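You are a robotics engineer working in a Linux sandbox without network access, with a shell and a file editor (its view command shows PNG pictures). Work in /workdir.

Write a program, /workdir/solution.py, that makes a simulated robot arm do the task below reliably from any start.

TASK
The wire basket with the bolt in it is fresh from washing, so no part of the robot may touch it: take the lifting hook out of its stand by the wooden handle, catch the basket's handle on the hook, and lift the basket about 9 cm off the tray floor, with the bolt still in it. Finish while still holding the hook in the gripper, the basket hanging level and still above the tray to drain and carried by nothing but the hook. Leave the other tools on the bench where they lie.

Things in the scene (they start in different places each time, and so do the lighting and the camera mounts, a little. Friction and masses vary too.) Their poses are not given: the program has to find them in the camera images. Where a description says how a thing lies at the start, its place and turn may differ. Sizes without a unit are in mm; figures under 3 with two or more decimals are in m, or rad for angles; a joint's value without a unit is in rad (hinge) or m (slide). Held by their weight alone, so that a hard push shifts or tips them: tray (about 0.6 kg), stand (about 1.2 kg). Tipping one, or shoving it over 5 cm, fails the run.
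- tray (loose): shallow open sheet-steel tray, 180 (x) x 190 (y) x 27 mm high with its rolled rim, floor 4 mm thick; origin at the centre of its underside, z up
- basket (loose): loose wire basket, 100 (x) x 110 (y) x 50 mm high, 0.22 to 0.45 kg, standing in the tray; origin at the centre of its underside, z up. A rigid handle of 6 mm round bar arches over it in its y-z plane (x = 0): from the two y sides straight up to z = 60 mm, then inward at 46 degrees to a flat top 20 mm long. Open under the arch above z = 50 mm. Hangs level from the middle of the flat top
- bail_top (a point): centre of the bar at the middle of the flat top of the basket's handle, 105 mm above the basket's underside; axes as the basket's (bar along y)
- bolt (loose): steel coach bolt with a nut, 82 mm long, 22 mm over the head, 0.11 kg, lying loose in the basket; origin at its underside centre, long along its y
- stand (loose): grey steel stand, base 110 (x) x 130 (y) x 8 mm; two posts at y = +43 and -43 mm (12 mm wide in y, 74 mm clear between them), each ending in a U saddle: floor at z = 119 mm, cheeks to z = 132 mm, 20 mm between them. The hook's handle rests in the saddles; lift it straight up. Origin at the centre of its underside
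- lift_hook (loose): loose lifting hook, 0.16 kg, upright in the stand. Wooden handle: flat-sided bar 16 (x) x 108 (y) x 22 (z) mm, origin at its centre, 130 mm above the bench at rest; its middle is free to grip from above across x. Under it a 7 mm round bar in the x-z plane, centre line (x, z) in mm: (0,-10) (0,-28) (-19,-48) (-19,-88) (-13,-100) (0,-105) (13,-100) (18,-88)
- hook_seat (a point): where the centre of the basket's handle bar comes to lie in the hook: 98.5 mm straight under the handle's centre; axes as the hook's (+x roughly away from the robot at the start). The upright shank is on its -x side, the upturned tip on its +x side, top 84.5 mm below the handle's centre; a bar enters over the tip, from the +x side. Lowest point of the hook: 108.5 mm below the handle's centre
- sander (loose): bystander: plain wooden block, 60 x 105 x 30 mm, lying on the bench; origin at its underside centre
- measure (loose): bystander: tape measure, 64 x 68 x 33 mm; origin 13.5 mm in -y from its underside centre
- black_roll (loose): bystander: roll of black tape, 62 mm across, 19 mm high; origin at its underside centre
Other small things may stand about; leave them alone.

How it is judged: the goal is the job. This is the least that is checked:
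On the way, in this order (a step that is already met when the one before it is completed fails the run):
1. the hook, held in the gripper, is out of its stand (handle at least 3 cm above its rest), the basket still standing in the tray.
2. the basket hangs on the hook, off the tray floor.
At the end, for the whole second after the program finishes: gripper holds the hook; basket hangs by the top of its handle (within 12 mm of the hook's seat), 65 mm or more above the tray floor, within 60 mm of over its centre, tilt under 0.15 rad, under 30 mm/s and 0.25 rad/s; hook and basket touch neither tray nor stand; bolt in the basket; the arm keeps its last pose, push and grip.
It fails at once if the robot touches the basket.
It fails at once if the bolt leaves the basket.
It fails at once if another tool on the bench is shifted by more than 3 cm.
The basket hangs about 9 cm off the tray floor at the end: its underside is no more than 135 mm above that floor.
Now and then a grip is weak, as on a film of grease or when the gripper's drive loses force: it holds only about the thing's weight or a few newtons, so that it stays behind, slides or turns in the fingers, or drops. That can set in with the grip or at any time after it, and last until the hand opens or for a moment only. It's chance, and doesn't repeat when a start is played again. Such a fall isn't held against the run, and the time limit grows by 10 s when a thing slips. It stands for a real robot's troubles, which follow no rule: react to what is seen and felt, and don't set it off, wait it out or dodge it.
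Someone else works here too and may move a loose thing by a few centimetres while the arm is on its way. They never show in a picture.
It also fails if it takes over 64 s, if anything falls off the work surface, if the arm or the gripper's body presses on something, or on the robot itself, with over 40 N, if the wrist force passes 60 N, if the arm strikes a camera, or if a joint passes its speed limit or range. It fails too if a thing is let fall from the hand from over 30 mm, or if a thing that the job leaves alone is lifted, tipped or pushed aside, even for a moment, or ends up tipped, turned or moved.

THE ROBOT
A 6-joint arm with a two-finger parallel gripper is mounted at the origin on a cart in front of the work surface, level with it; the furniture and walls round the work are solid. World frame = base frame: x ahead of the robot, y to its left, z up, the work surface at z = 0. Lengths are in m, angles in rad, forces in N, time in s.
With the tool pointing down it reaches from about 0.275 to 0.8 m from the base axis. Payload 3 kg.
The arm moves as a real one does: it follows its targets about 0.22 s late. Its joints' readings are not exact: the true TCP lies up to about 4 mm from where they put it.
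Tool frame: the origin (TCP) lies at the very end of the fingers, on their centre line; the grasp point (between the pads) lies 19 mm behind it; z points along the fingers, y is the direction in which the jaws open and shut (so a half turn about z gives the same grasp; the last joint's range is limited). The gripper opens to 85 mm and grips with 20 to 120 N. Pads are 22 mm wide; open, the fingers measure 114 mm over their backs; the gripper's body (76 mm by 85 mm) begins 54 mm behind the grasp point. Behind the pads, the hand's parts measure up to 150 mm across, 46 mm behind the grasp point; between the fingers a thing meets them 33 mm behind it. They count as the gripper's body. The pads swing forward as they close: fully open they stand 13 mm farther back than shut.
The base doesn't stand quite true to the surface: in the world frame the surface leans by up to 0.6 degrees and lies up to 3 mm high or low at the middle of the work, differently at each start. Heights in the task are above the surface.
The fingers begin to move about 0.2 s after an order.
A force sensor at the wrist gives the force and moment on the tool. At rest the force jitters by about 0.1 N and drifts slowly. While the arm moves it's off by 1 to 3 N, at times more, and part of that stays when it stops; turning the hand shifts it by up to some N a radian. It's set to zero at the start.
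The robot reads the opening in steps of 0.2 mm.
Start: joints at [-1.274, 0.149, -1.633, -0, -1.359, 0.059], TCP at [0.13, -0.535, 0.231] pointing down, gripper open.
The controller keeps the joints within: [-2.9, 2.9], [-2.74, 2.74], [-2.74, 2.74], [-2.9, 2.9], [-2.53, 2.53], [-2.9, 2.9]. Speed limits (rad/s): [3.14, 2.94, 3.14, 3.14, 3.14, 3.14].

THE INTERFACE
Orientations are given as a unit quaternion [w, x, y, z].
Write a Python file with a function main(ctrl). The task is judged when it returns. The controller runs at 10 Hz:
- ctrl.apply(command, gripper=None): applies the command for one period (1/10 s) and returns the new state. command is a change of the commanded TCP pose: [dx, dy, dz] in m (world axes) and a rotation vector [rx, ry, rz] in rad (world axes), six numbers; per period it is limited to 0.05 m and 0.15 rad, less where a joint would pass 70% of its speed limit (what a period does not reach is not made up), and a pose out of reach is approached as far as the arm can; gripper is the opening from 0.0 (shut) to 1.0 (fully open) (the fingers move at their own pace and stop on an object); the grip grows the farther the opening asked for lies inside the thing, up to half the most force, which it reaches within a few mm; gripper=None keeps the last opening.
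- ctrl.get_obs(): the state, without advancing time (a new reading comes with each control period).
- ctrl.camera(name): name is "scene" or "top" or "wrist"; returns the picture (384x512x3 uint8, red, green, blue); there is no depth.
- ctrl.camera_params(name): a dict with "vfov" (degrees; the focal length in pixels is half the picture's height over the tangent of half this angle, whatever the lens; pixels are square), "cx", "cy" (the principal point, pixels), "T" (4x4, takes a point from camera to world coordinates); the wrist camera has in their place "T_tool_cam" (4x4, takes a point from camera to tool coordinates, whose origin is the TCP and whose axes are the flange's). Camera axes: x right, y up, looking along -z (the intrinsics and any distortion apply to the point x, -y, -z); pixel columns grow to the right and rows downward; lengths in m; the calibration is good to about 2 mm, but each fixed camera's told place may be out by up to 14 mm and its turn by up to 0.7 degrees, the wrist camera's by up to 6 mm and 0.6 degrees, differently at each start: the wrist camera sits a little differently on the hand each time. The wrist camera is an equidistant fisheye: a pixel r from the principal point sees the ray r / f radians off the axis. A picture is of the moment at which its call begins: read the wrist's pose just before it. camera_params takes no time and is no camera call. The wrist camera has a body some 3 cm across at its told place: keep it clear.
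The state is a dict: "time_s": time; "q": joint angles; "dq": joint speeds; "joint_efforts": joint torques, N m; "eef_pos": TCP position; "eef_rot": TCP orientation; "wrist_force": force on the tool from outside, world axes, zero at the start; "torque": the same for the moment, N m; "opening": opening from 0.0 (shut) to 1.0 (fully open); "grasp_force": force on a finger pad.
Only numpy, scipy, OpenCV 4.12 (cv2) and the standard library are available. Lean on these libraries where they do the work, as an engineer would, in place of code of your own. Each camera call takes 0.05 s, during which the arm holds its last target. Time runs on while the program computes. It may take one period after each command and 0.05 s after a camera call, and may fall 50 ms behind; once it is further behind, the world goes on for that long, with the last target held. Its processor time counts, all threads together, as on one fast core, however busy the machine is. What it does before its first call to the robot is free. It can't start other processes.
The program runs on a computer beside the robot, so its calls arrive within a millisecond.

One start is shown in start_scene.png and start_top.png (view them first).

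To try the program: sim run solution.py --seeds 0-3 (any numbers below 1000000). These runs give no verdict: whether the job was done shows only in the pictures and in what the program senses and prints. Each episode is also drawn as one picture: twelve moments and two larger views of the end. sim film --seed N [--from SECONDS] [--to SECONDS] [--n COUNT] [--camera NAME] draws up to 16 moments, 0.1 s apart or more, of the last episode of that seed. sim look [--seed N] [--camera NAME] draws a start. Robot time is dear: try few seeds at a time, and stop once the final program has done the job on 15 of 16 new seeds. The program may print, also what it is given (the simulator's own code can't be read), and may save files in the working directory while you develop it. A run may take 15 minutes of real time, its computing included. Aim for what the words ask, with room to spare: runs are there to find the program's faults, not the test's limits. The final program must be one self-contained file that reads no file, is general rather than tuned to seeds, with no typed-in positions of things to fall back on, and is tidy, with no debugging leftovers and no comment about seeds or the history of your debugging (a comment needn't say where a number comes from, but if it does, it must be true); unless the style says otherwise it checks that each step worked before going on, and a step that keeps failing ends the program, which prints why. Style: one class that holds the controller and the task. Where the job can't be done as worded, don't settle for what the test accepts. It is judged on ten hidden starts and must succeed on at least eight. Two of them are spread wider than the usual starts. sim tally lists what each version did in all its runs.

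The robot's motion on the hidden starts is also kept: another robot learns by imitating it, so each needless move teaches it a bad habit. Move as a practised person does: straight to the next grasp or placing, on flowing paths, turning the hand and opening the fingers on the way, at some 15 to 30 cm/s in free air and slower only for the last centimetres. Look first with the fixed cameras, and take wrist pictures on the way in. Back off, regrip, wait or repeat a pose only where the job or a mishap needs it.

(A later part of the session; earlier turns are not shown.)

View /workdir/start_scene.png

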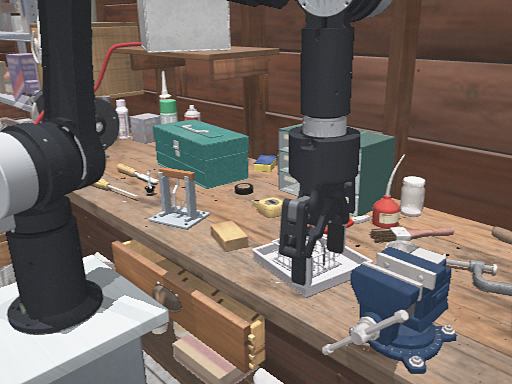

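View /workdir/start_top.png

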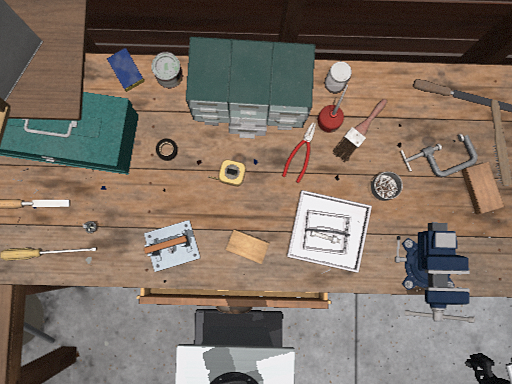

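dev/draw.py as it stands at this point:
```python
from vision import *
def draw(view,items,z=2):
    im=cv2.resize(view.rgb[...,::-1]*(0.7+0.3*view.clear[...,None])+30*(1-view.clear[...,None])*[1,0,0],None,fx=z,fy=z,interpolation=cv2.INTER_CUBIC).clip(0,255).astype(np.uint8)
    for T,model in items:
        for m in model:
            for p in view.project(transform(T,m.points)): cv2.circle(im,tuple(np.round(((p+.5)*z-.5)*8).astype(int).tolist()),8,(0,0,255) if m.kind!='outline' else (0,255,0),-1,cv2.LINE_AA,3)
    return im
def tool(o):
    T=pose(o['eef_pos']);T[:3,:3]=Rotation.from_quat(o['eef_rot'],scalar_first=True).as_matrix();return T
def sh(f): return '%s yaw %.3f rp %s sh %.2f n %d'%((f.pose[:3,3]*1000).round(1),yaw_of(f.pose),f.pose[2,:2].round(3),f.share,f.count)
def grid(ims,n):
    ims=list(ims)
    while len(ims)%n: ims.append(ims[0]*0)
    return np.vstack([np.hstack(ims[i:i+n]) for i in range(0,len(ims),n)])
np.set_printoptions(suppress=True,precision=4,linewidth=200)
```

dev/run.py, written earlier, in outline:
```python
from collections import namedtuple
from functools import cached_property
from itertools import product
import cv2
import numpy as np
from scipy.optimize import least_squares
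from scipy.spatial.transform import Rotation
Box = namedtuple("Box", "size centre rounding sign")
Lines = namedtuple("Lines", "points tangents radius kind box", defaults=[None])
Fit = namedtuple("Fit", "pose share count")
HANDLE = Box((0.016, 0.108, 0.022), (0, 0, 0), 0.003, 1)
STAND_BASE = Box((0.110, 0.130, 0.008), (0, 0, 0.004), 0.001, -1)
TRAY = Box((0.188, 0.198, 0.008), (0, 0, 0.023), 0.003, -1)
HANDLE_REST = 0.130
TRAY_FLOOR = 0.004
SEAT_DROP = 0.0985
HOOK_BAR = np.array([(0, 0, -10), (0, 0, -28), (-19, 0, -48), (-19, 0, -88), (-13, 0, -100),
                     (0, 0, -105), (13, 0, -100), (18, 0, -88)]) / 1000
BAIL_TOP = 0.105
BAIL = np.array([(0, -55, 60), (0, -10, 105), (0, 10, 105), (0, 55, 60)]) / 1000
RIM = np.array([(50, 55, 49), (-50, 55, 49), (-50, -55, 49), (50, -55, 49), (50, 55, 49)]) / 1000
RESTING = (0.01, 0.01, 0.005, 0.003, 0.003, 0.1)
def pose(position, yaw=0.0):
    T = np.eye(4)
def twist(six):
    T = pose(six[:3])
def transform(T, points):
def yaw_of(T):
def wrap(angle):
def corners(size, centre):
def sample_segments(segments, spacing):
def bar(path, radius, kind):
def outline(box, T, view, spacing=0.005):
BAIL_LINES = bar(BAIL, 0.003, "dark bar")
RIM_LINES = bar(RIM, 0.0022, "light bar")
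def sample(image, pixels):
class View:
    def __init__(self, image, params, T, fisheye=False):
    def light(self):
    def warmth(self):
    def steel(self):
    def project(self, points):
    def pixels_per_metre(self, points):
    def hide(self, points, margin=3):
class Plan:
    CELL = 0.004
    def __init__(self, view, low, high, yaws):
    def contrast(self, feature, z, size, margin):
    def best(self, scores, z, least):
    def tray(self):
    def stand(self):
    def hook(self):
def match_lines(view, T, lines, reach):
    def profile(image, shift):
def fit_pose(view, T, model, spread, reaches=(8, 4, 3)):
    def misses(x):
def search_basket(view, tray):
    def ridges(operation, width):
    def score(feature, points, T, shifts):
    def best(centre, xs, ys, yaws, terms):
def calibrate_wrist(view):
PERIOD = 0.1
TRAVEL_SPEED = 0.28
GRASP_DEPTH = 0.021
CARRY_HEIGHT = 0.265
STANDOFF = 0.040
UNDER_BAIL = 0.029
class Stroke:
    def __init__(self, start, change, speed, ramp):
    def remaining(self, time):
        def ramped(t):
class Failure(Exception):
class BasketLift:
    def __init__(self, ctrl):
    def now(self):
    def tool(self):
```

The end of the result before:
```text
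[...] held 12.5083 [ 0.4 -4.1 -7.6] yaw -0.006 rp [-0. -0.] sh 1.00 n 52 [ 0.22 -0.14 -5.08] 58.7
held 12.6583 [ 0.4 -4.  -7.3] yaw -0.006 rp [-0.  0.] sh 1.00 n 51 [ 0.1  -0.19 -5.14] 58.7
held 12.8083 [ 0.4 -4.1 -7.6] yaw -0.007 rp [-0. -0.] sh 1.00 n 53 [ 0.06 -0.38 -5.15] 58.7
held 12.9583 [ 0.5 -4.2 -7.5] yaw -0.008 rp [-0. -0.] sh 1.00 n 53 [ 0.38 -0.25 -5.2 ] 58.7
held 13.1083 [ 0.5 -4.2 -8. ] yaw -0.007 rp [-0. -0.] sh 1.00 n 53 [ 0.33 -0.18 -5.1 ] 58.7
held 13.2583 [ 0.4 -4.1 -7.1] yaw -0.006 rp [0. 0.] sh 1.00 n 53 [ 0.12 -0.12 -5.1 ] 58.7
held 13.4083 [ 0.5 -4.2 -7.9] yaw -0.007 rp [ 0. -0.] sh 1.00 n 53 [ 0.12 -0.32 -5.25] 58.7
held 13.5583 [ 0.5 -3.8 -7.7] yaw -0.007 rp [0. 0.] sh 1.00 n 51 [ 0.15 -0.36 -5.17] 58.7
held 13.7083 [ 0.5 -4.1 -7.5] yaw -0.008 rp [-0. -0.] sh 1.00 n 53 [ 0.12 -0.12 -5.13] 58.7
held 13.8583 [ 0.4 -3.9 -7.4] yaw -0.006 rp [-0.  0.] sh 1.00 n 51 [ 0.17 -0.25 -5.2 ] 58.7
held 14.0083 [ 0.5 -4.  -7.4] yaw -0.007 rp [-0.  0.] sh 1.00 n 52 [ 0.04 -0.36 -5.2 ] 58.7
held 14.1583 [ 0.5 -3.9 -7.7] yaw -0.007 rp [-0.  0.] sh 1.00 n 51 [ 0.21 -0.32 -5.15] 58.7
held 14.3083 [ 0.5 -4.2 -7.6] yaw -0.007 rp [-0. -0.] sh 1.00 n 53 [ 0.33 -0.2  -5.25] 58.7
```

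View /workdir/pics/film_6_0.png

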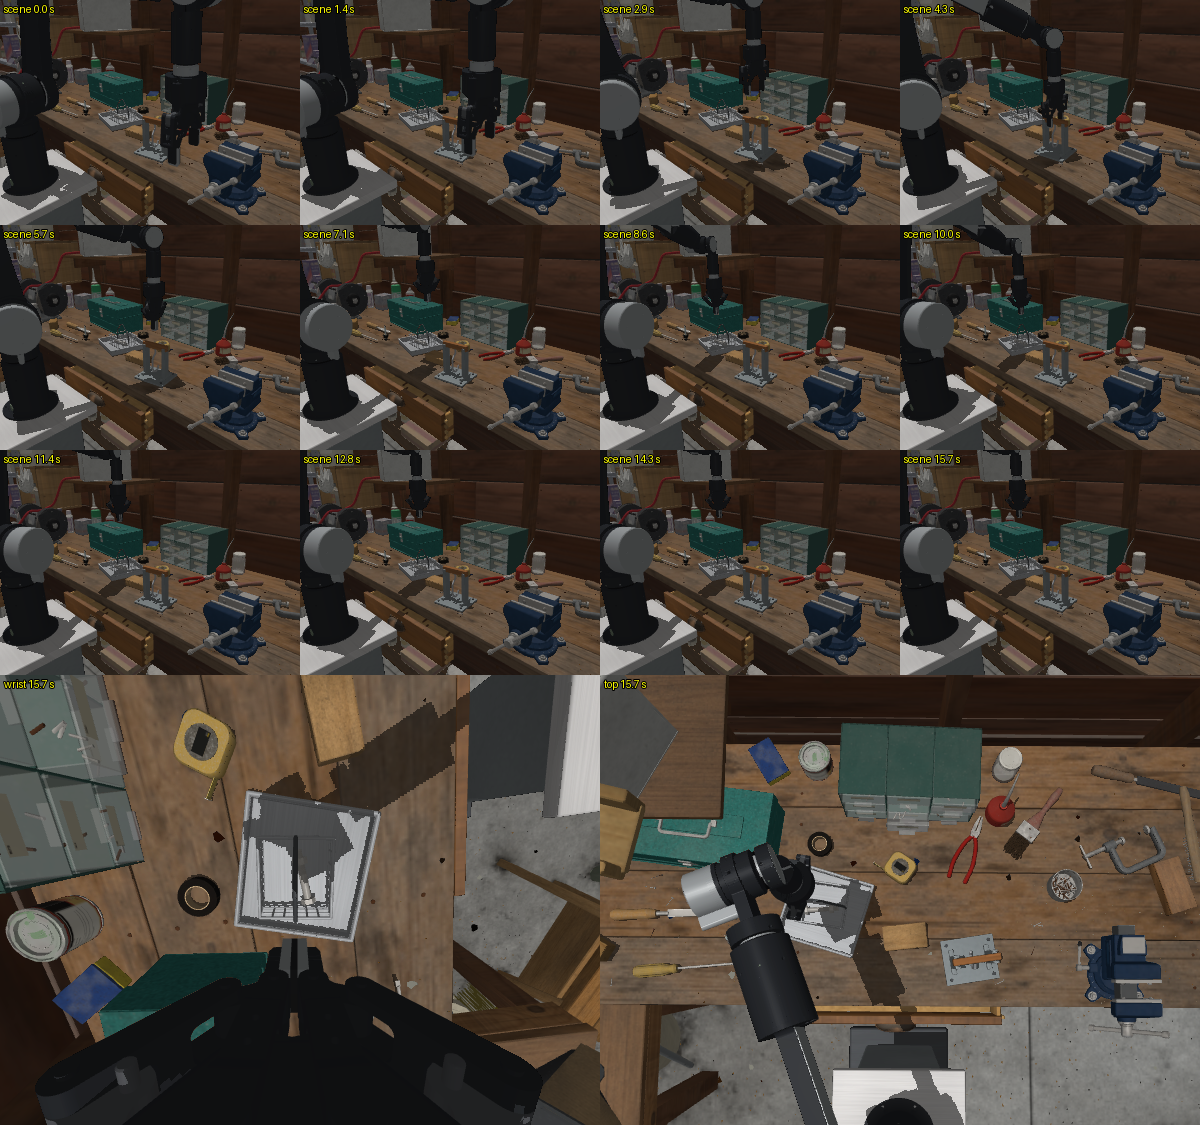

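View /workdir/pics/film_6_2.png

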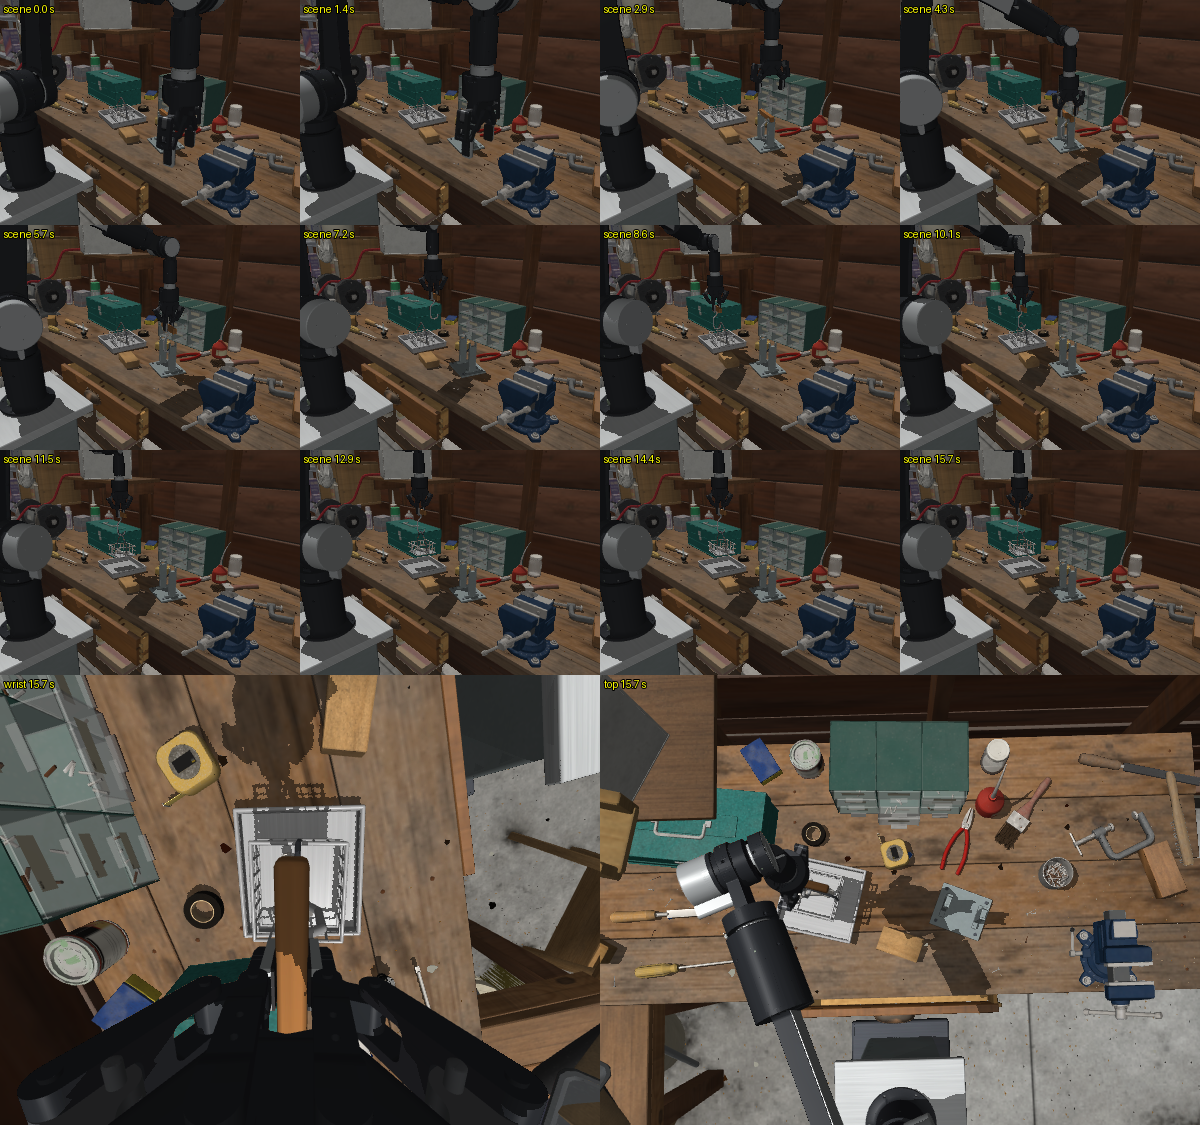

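```bash
cd /workdir/dev; cat > t3.py <<'E'
import sys,pickle
from draw import draw,tool,grid
from run import *
class Fake:
    def __init__(s,P,o): s.P=P;s.o=o
    def get_obs(s): return s.o
    def camera_params(s,n): return s.P[n]
    def camera(s,n): return s.i
ims=[]
for name,ts in (('r0681',(3.3,7.8,8.3,8.7)),('r3064',(5,9.2,9.7,10.1)),('r4602',(4.1,8.0,8.45,8.9))):
    P,log,cmds=pickle.load(open('../data/%s.pkl'%name,'rb'))
    c=Fake(P,log[0][1]);b=BasketLift(c);b.mount=calibrate_wrist(View(log[0][2],b.lens,b.mount,True))
    for t in ts:
        n,c.o,c.i=min(log,key=lambda l:abs(l[1]['time_s']-t));b.obs=c.o
        v=b.wrist_view();ims.append(draw(v,[],2)[150:720,260:760])
    if name=='r0681':
        for cc,g,o in cmds:
            if 4.2<o['time_s']<5.8: print(o['time_s'],g,o['eef_pos'],round(o['opening']*85,1),round(o['grasp_force'],1),o['wrist_force'])
    if name=='r3064':
        p=log[0][1]['eef_pos'].copy()
        for cc,g,o in cmds:
            p+=cc[:3]
            if 9<o['time_s']: print(round(o['time_s'],2),(p*1000).round(1),(o['eef_pos']*1000).round(1),o['wrist_force'].round(2),o['torque'].round(3))
cv2.imwrite('../m.png',grid(ims,4))
E
python3 t3.py; grep basket ../data/r3064.txt
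```

View /workdir/m.png

```text
4.2417 0.7 [ 0.4161 -0.1683  0.1111] 59.6 0.0 [ 0.1539 -0.1135  0.1928]
4.3417 0.0 [ 0.4162 -0.1683  0.1104] 59.6 0.0 [-0.0671 -0.0364 -0.3113]
4.4417 0.0 [ 0.4163 -0.1683  0.1101] 59.6 0.0 [ 0.0412  0.0042 -0.1943]
4.5417 0.0 [ 0.4162 -0.1683  0.1098] 46.4 0.0 [ 0.0064  0.0886 -0.2032]
4.6417 0.0 [ 0.4161 -0.1682  0.1097] 31.4 0.0 [ 0.0884 -0.0494 -0.1272]
4.7417 0.0 [ 0.416  -0.1682  0.1096] 16.4 3.1 [-6.783  -1.6865  6.3434]
4.8417 0.0 [ 0.4162 -0.1683  0.1097] 15.2 59.6 [-0.5355  1.8041 13.0383]
4.9917 0.0 [ 0.4162 -0.1683  0.1096] 15.2 59.9 [ 0.7674 -0.3648  3.0501]
5.1417 0.0 [ 0.4161 -0.1682  0.1096] 15.9 5.6 [ 0.3812 -0.4092 -1.1503]
5.2917 0.0 [ 0.4121 -0.1669  0.1165] 16.2 1.9 [ 1.6926  0.0189 -1.7276]
5.4417 0.0 [ 0.414  -0.1675  0.1415] 15.5 5.1 [-0.3869 -0.0203 -0.3086]
5.5917 0.0 [ 0.4148 -0.1678  0.1695] 0.0 0.0 [-0.9929  0.7628  0.5542]
5.7417 0.0 [ 0.4152 -0.1679  0.1985] 0.0 0.0 [ 0.4624 -0.6581  1.1546]
9.03 [ 414.1 -181.7  234.3] [ 410.8 -159.   240.5] [-0.12 -1.24 -2.02] [-0.038 -0.004 -0.001]
9.18 [ 415.7 -185.   220.2] [ 412.5 -173.3  238.1] [ 0.28  0.14 -1.02] [-0.009  0.009 -0.001]
9.32 [ 421.8 -197.   194.8] [ 416.2 -181.8  229.4] [-0.59  0.4  -0.89] [0.055 0.024 0.01 ]
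9.47 [ 424.8 -201.   169.1] [ 422.6 -191.9  211.3] [-0.33 -0.22 -1.43] [ 0.    -0.011 -0.005]
9.62 [ 423.9 -201.2  151.3] [ 425.1 -198.6  185.6] [-0.14 -0.91 -0.99] [-0.013 -0.    -0.005]
9.78 [ 422.7 -201.8  145. ] [ 425.6 -201.2  164.5] [-0.08 -0.5  -1.2 ] [ 0.013  0.003 -0.016]
9.93 [ 423.8 -201.7  144.9] [ 423.9 -201.7  151.8] [-0.29  0.11 -2.18] [ 0.004  0.015 -0.006]
10.07 [ 430.7 -200.2  144.9] [ 424.  -202.   147.6] [ 0.64 -0.08 -1.05] [-0.001  0.     0.005]
10.22 [ 442.  -197.7  144.9] [ 423.9 -201.9  143.2] [-0.34  0.1  -1.74] [0.046 0.063 0.   ]
10.38 [ 453.3 -195.2  144.9] [ 433.2 -201.1  143.7] [ 0.27 -0.28 -1.38] [-0.004  0.013  0.004]
10.53 [ 460.2 -193.7  144.9] [ 446.2 -198.1  145. ] [ 0.12 -0.71 -1.6 ] [ 0.025 -0.019 -0.001]
10.68 [ 461.5 -193.4  145.5] [ 455.6 -195.4  145. ] [-0.18 -0.23 -1.54] [ 0.032 -0.016 -0.002]
10.82 [ 461.5 -193.4  148.6] [ 460.3 -194.2  145.5] [-0.21  0.72 -1.52] [ 0.01  0.01 -0.  ]
10.97 [ 461.5 -193.4  153.7] [ 462.4 -194.1  147.5] [ 0.39  0.02 -1.29] [ 0.026 -0.005  0.001]
11.12 [ 461.5 -193.4  158.9] [ 461.4 -193.6  149.8] [ 0.12  0.21 -1.94] [0.034 0.003 0.001]
11.28 [ 461.5 -193.4  164.2] [ 461.  -193.5  153.5] [ 0.12  0.51 -1.89] [ 0.028  0.009 -0.005]
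11.43 [ 461.5 -193.4  169.4] [ 461.4 -193.6  160.5] [ 0.16  0.03 -2.21] [ 0.014 -0.003  0.003]
11.57 [ 461.5 -193.4  174.7] [ 461.6 -193.7  166.8] [-0.13  0.08 -1.68] [0.028 0.008 0.   ]
11.72 [ 461.5 -193.4  179.9] [ 461.6 -193.7  172.2] [-0.16 -0.48 -1.57] [0.026 0.008 0.   ]
11.88 [ 461.5 -193.4  185.9] [ 461.6 -193.7  177.6] [-0.37  0.05 -1.28] [ 0.025 -0.002  0.   ]
12.03 [ 461.5 -193.4  196.4] [ 461.5 -193.7  183.4] [ 0.79 -0.3  -1.84] [ 0.017 -0.     0.006]
12.18 [ 461.5 -193.4  210.9] [ 461.  -193.4  191.2] [-0.43  0.76 -7.81] [0.172 0.033 0.013]
12.32 [ 461.5 -193.4  225.9] [ 461.2 -193.5  203.8] [ 0.44 -0.8  -7.62] [-0.008  0.093 -0.006]
12.47 [ 461.5 -193.4  240.9] [ 461.7 -193.7  218.7] [-0.53 -0.19 -7.22] [ 0.016  0.037 -0.003]
12.62 [ 461.5 -193.4  255. ] [ 461.8 -193.8  233.5] [ 0.29  0.26 -6.73] [ 0.176 -0.037  0.002]
12.78 [ 461.5 -193.4  262.8] [ 461.7 -193.7  247.8] [-0.24 -0.04 -6.  ] [ 0.16   0.016 -0.002]
12.93 [ 461.5 -193.4  263.9] [ 461.7 -193.7  258.1] [ 0.47 -0.05 -5.85] [ 0.028  0.109 -0.001]
13.07 [ 461.5 -193.4  263.9] [ 461.6 -193.7  262.6] [-0.11  0.16 -6.69] [ 0.003  0.046 -0.009]
13.22 [ 461.5 -193.4  263.9] [ 461.5 -193.6  263.7] [ 0.33  0.15 -6.95] [ 0.12  -0.048  0.001]
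13.38 [ 461.5 -193.4  263.9] [ 461.4 -193.6  264.1] [ 0.11  0.6  -6.91] [0.169 0.015 0.005]
13.53 [ 461.5 -193.4  263.9] [ 461.4 -193.6  264.3] [-0.15  0.09 -7.11] [ 0.057  0.097 -0.004]
13.68 [ 461.5 -193.4  263.9] [ 461.5 -193.7  264.4] [-0.02 -0.25 -6.94] [ 0.002  0.062 -0.007]
13.82 [ 461.5 -193.4  263.9] [ 461.5 -193.7  264.5] [ 0.32  0.23 -7.2 ] [ 0.093 -0.021 -0.003]
13.97 [ 461.5 -193.4  263.9] [ 461.5 -193.7  264.5] [ 0.35  0.38 -7.02] [0.173 0.004 0.   ]
14.12 [ 461.5 -193.4  263.9] [ 461.5 -193.7  264.5] [-0.03  0.31 -7.05] [ 0.099  0.088 -0.006]
14.28 [ 461.5 -193.4  263.9] [ 461.5 -193.7  264.5] [-0.03  0.   -7.1 ] [ 0.009  0.062 -0.004]
14.43 [ 461.5 -193.4  263.9] [ 461.5 -193.7  264.5] [ 0.37  0.09 -7.16] [ 0.062 -0.034 -0.001]
14.57 [ 461.5 -193.4  263.9] [ 461.7 -193.2  264.5] [ 0.1   0.72 -7.09] [ 0.166 -0.001  0.003]
14.72 [ 461.5 -193.4  263.9] [ 461.8 -193.   264.5] [-0.15  0.39 -7.07] [ 0.116  0.089 -0.005]
14.88 [ 461.5 -193.4  263.9] [ 461.8 -193.   264.5] [ 0.04  0.06 -7.08] [0.035 0.068 0.013]
15.03 [ 461.5 -193.4  263.9] [ 461.8 -193.   264.5] [ 0.3  -0.   -7.07] [ 0.039 -0.009  0.   ]
15.18 [ 461.5 -193.4  263.9] [ 461.8 -193.   264.5] [ 0.2   0.4  -7.01] [ 0.13  -0.01  -0.003]
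15.32 [ 461.5 -193.4  263.9] [ 461.8 -193.   264.5] [-0.04  0.4  -7.05] [ 0.119  0.087 -0.005]
15.47 [ 461.5 -193.4  263.9] [ 461.8 -193.   264.5] [-0.07  0.07 -7.08] [ 0.053  0.074 -0.008]
15.62 [ 461.5 -193.4  263.9] [ 461.8 -193.   264.5] [ 0.32  0.01 -7.18] [ 0.031 -0.017  0.006]
   basket 8.875 [ 463.3 -193.     1.2] yaw 0.227 rp [-0.02 -0.  ] sh 0.48 n 55 [ 0.4781 -0.1998 -0.003 ]
   basket 9.025 [ 463.3 -194.6  -13.2] yaw 0.208 rp [-0.05   0.001] sh 0.67 n 66 [ 0.4779 -0.1996 -0.0032]
   basket 9.175 [ 464.6 -192.1  -17.6] yaw 0.215 rp [-0.043 -0.   ] sh 0.64 n 61 [ 0.4778 -0.1995 -0.0031]
   basket 9.325 [ 462.8 -193.1  -12.7] yaw 0.214 rp [-0.054 -0.   ] sh 0.75 n 69 [ 0.4778 -0.1994 -0.003 ]
   basket 9.475 [ 461.5 -193.7   -9.4] yaw 0.216 rp [-0.06   0.001] sh 0.78 n 70 [ 0.4777 -0.1993 -0.0031]
   basket 9.625 [ 460.3 -191.9   -1.8] yaw 0.256 rp [-0.049  0.001] sh 0.44 n 41 [ 0.4777 -0.1993 -0.0031]
   basket 9.775 [ 465.1 -196.9    2.3] yaw 0.207 rp [-0.003  0.001] sh 0.60 n 48 [ 0.4776 -0.1993 -0.0031]
   basket 9.925 [ 465.2 -196.8    2.2] yaw 0.207 rp [-0.003  0.001] sh 0.59 n 41 [ 0.4776 -0.1993 -0.003 ]
   basket 10.075 [ 502.9 -172.8   -2.1] yaw 0.831 rp [ 0.001 -0.002] sh 0.30 n 19 [ 0.4776 -0.1993 -0.003 ]
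   basket 10.225 [ 499.1 -177.7    7.1] yaw 0.792 rp [-0.001 -0.001] sh 0.28 n 17 [ 0.4775 -0.1993 -0.0029]
   basket 10.375 [ 500.7 -172.5   -0.8] yaw 0.845 rp [ 0.001 -0.002] sh 0.27 n 17 [ 0.4776 -0.1992 -0.0029]
   basket 10.525 [ 502.3 -179.7    5.7] yaw 0.812 rp [ 0.001 -0.001] sh 0.31 n 18 [ 0.4774 -0.1993 -0.0029]
```

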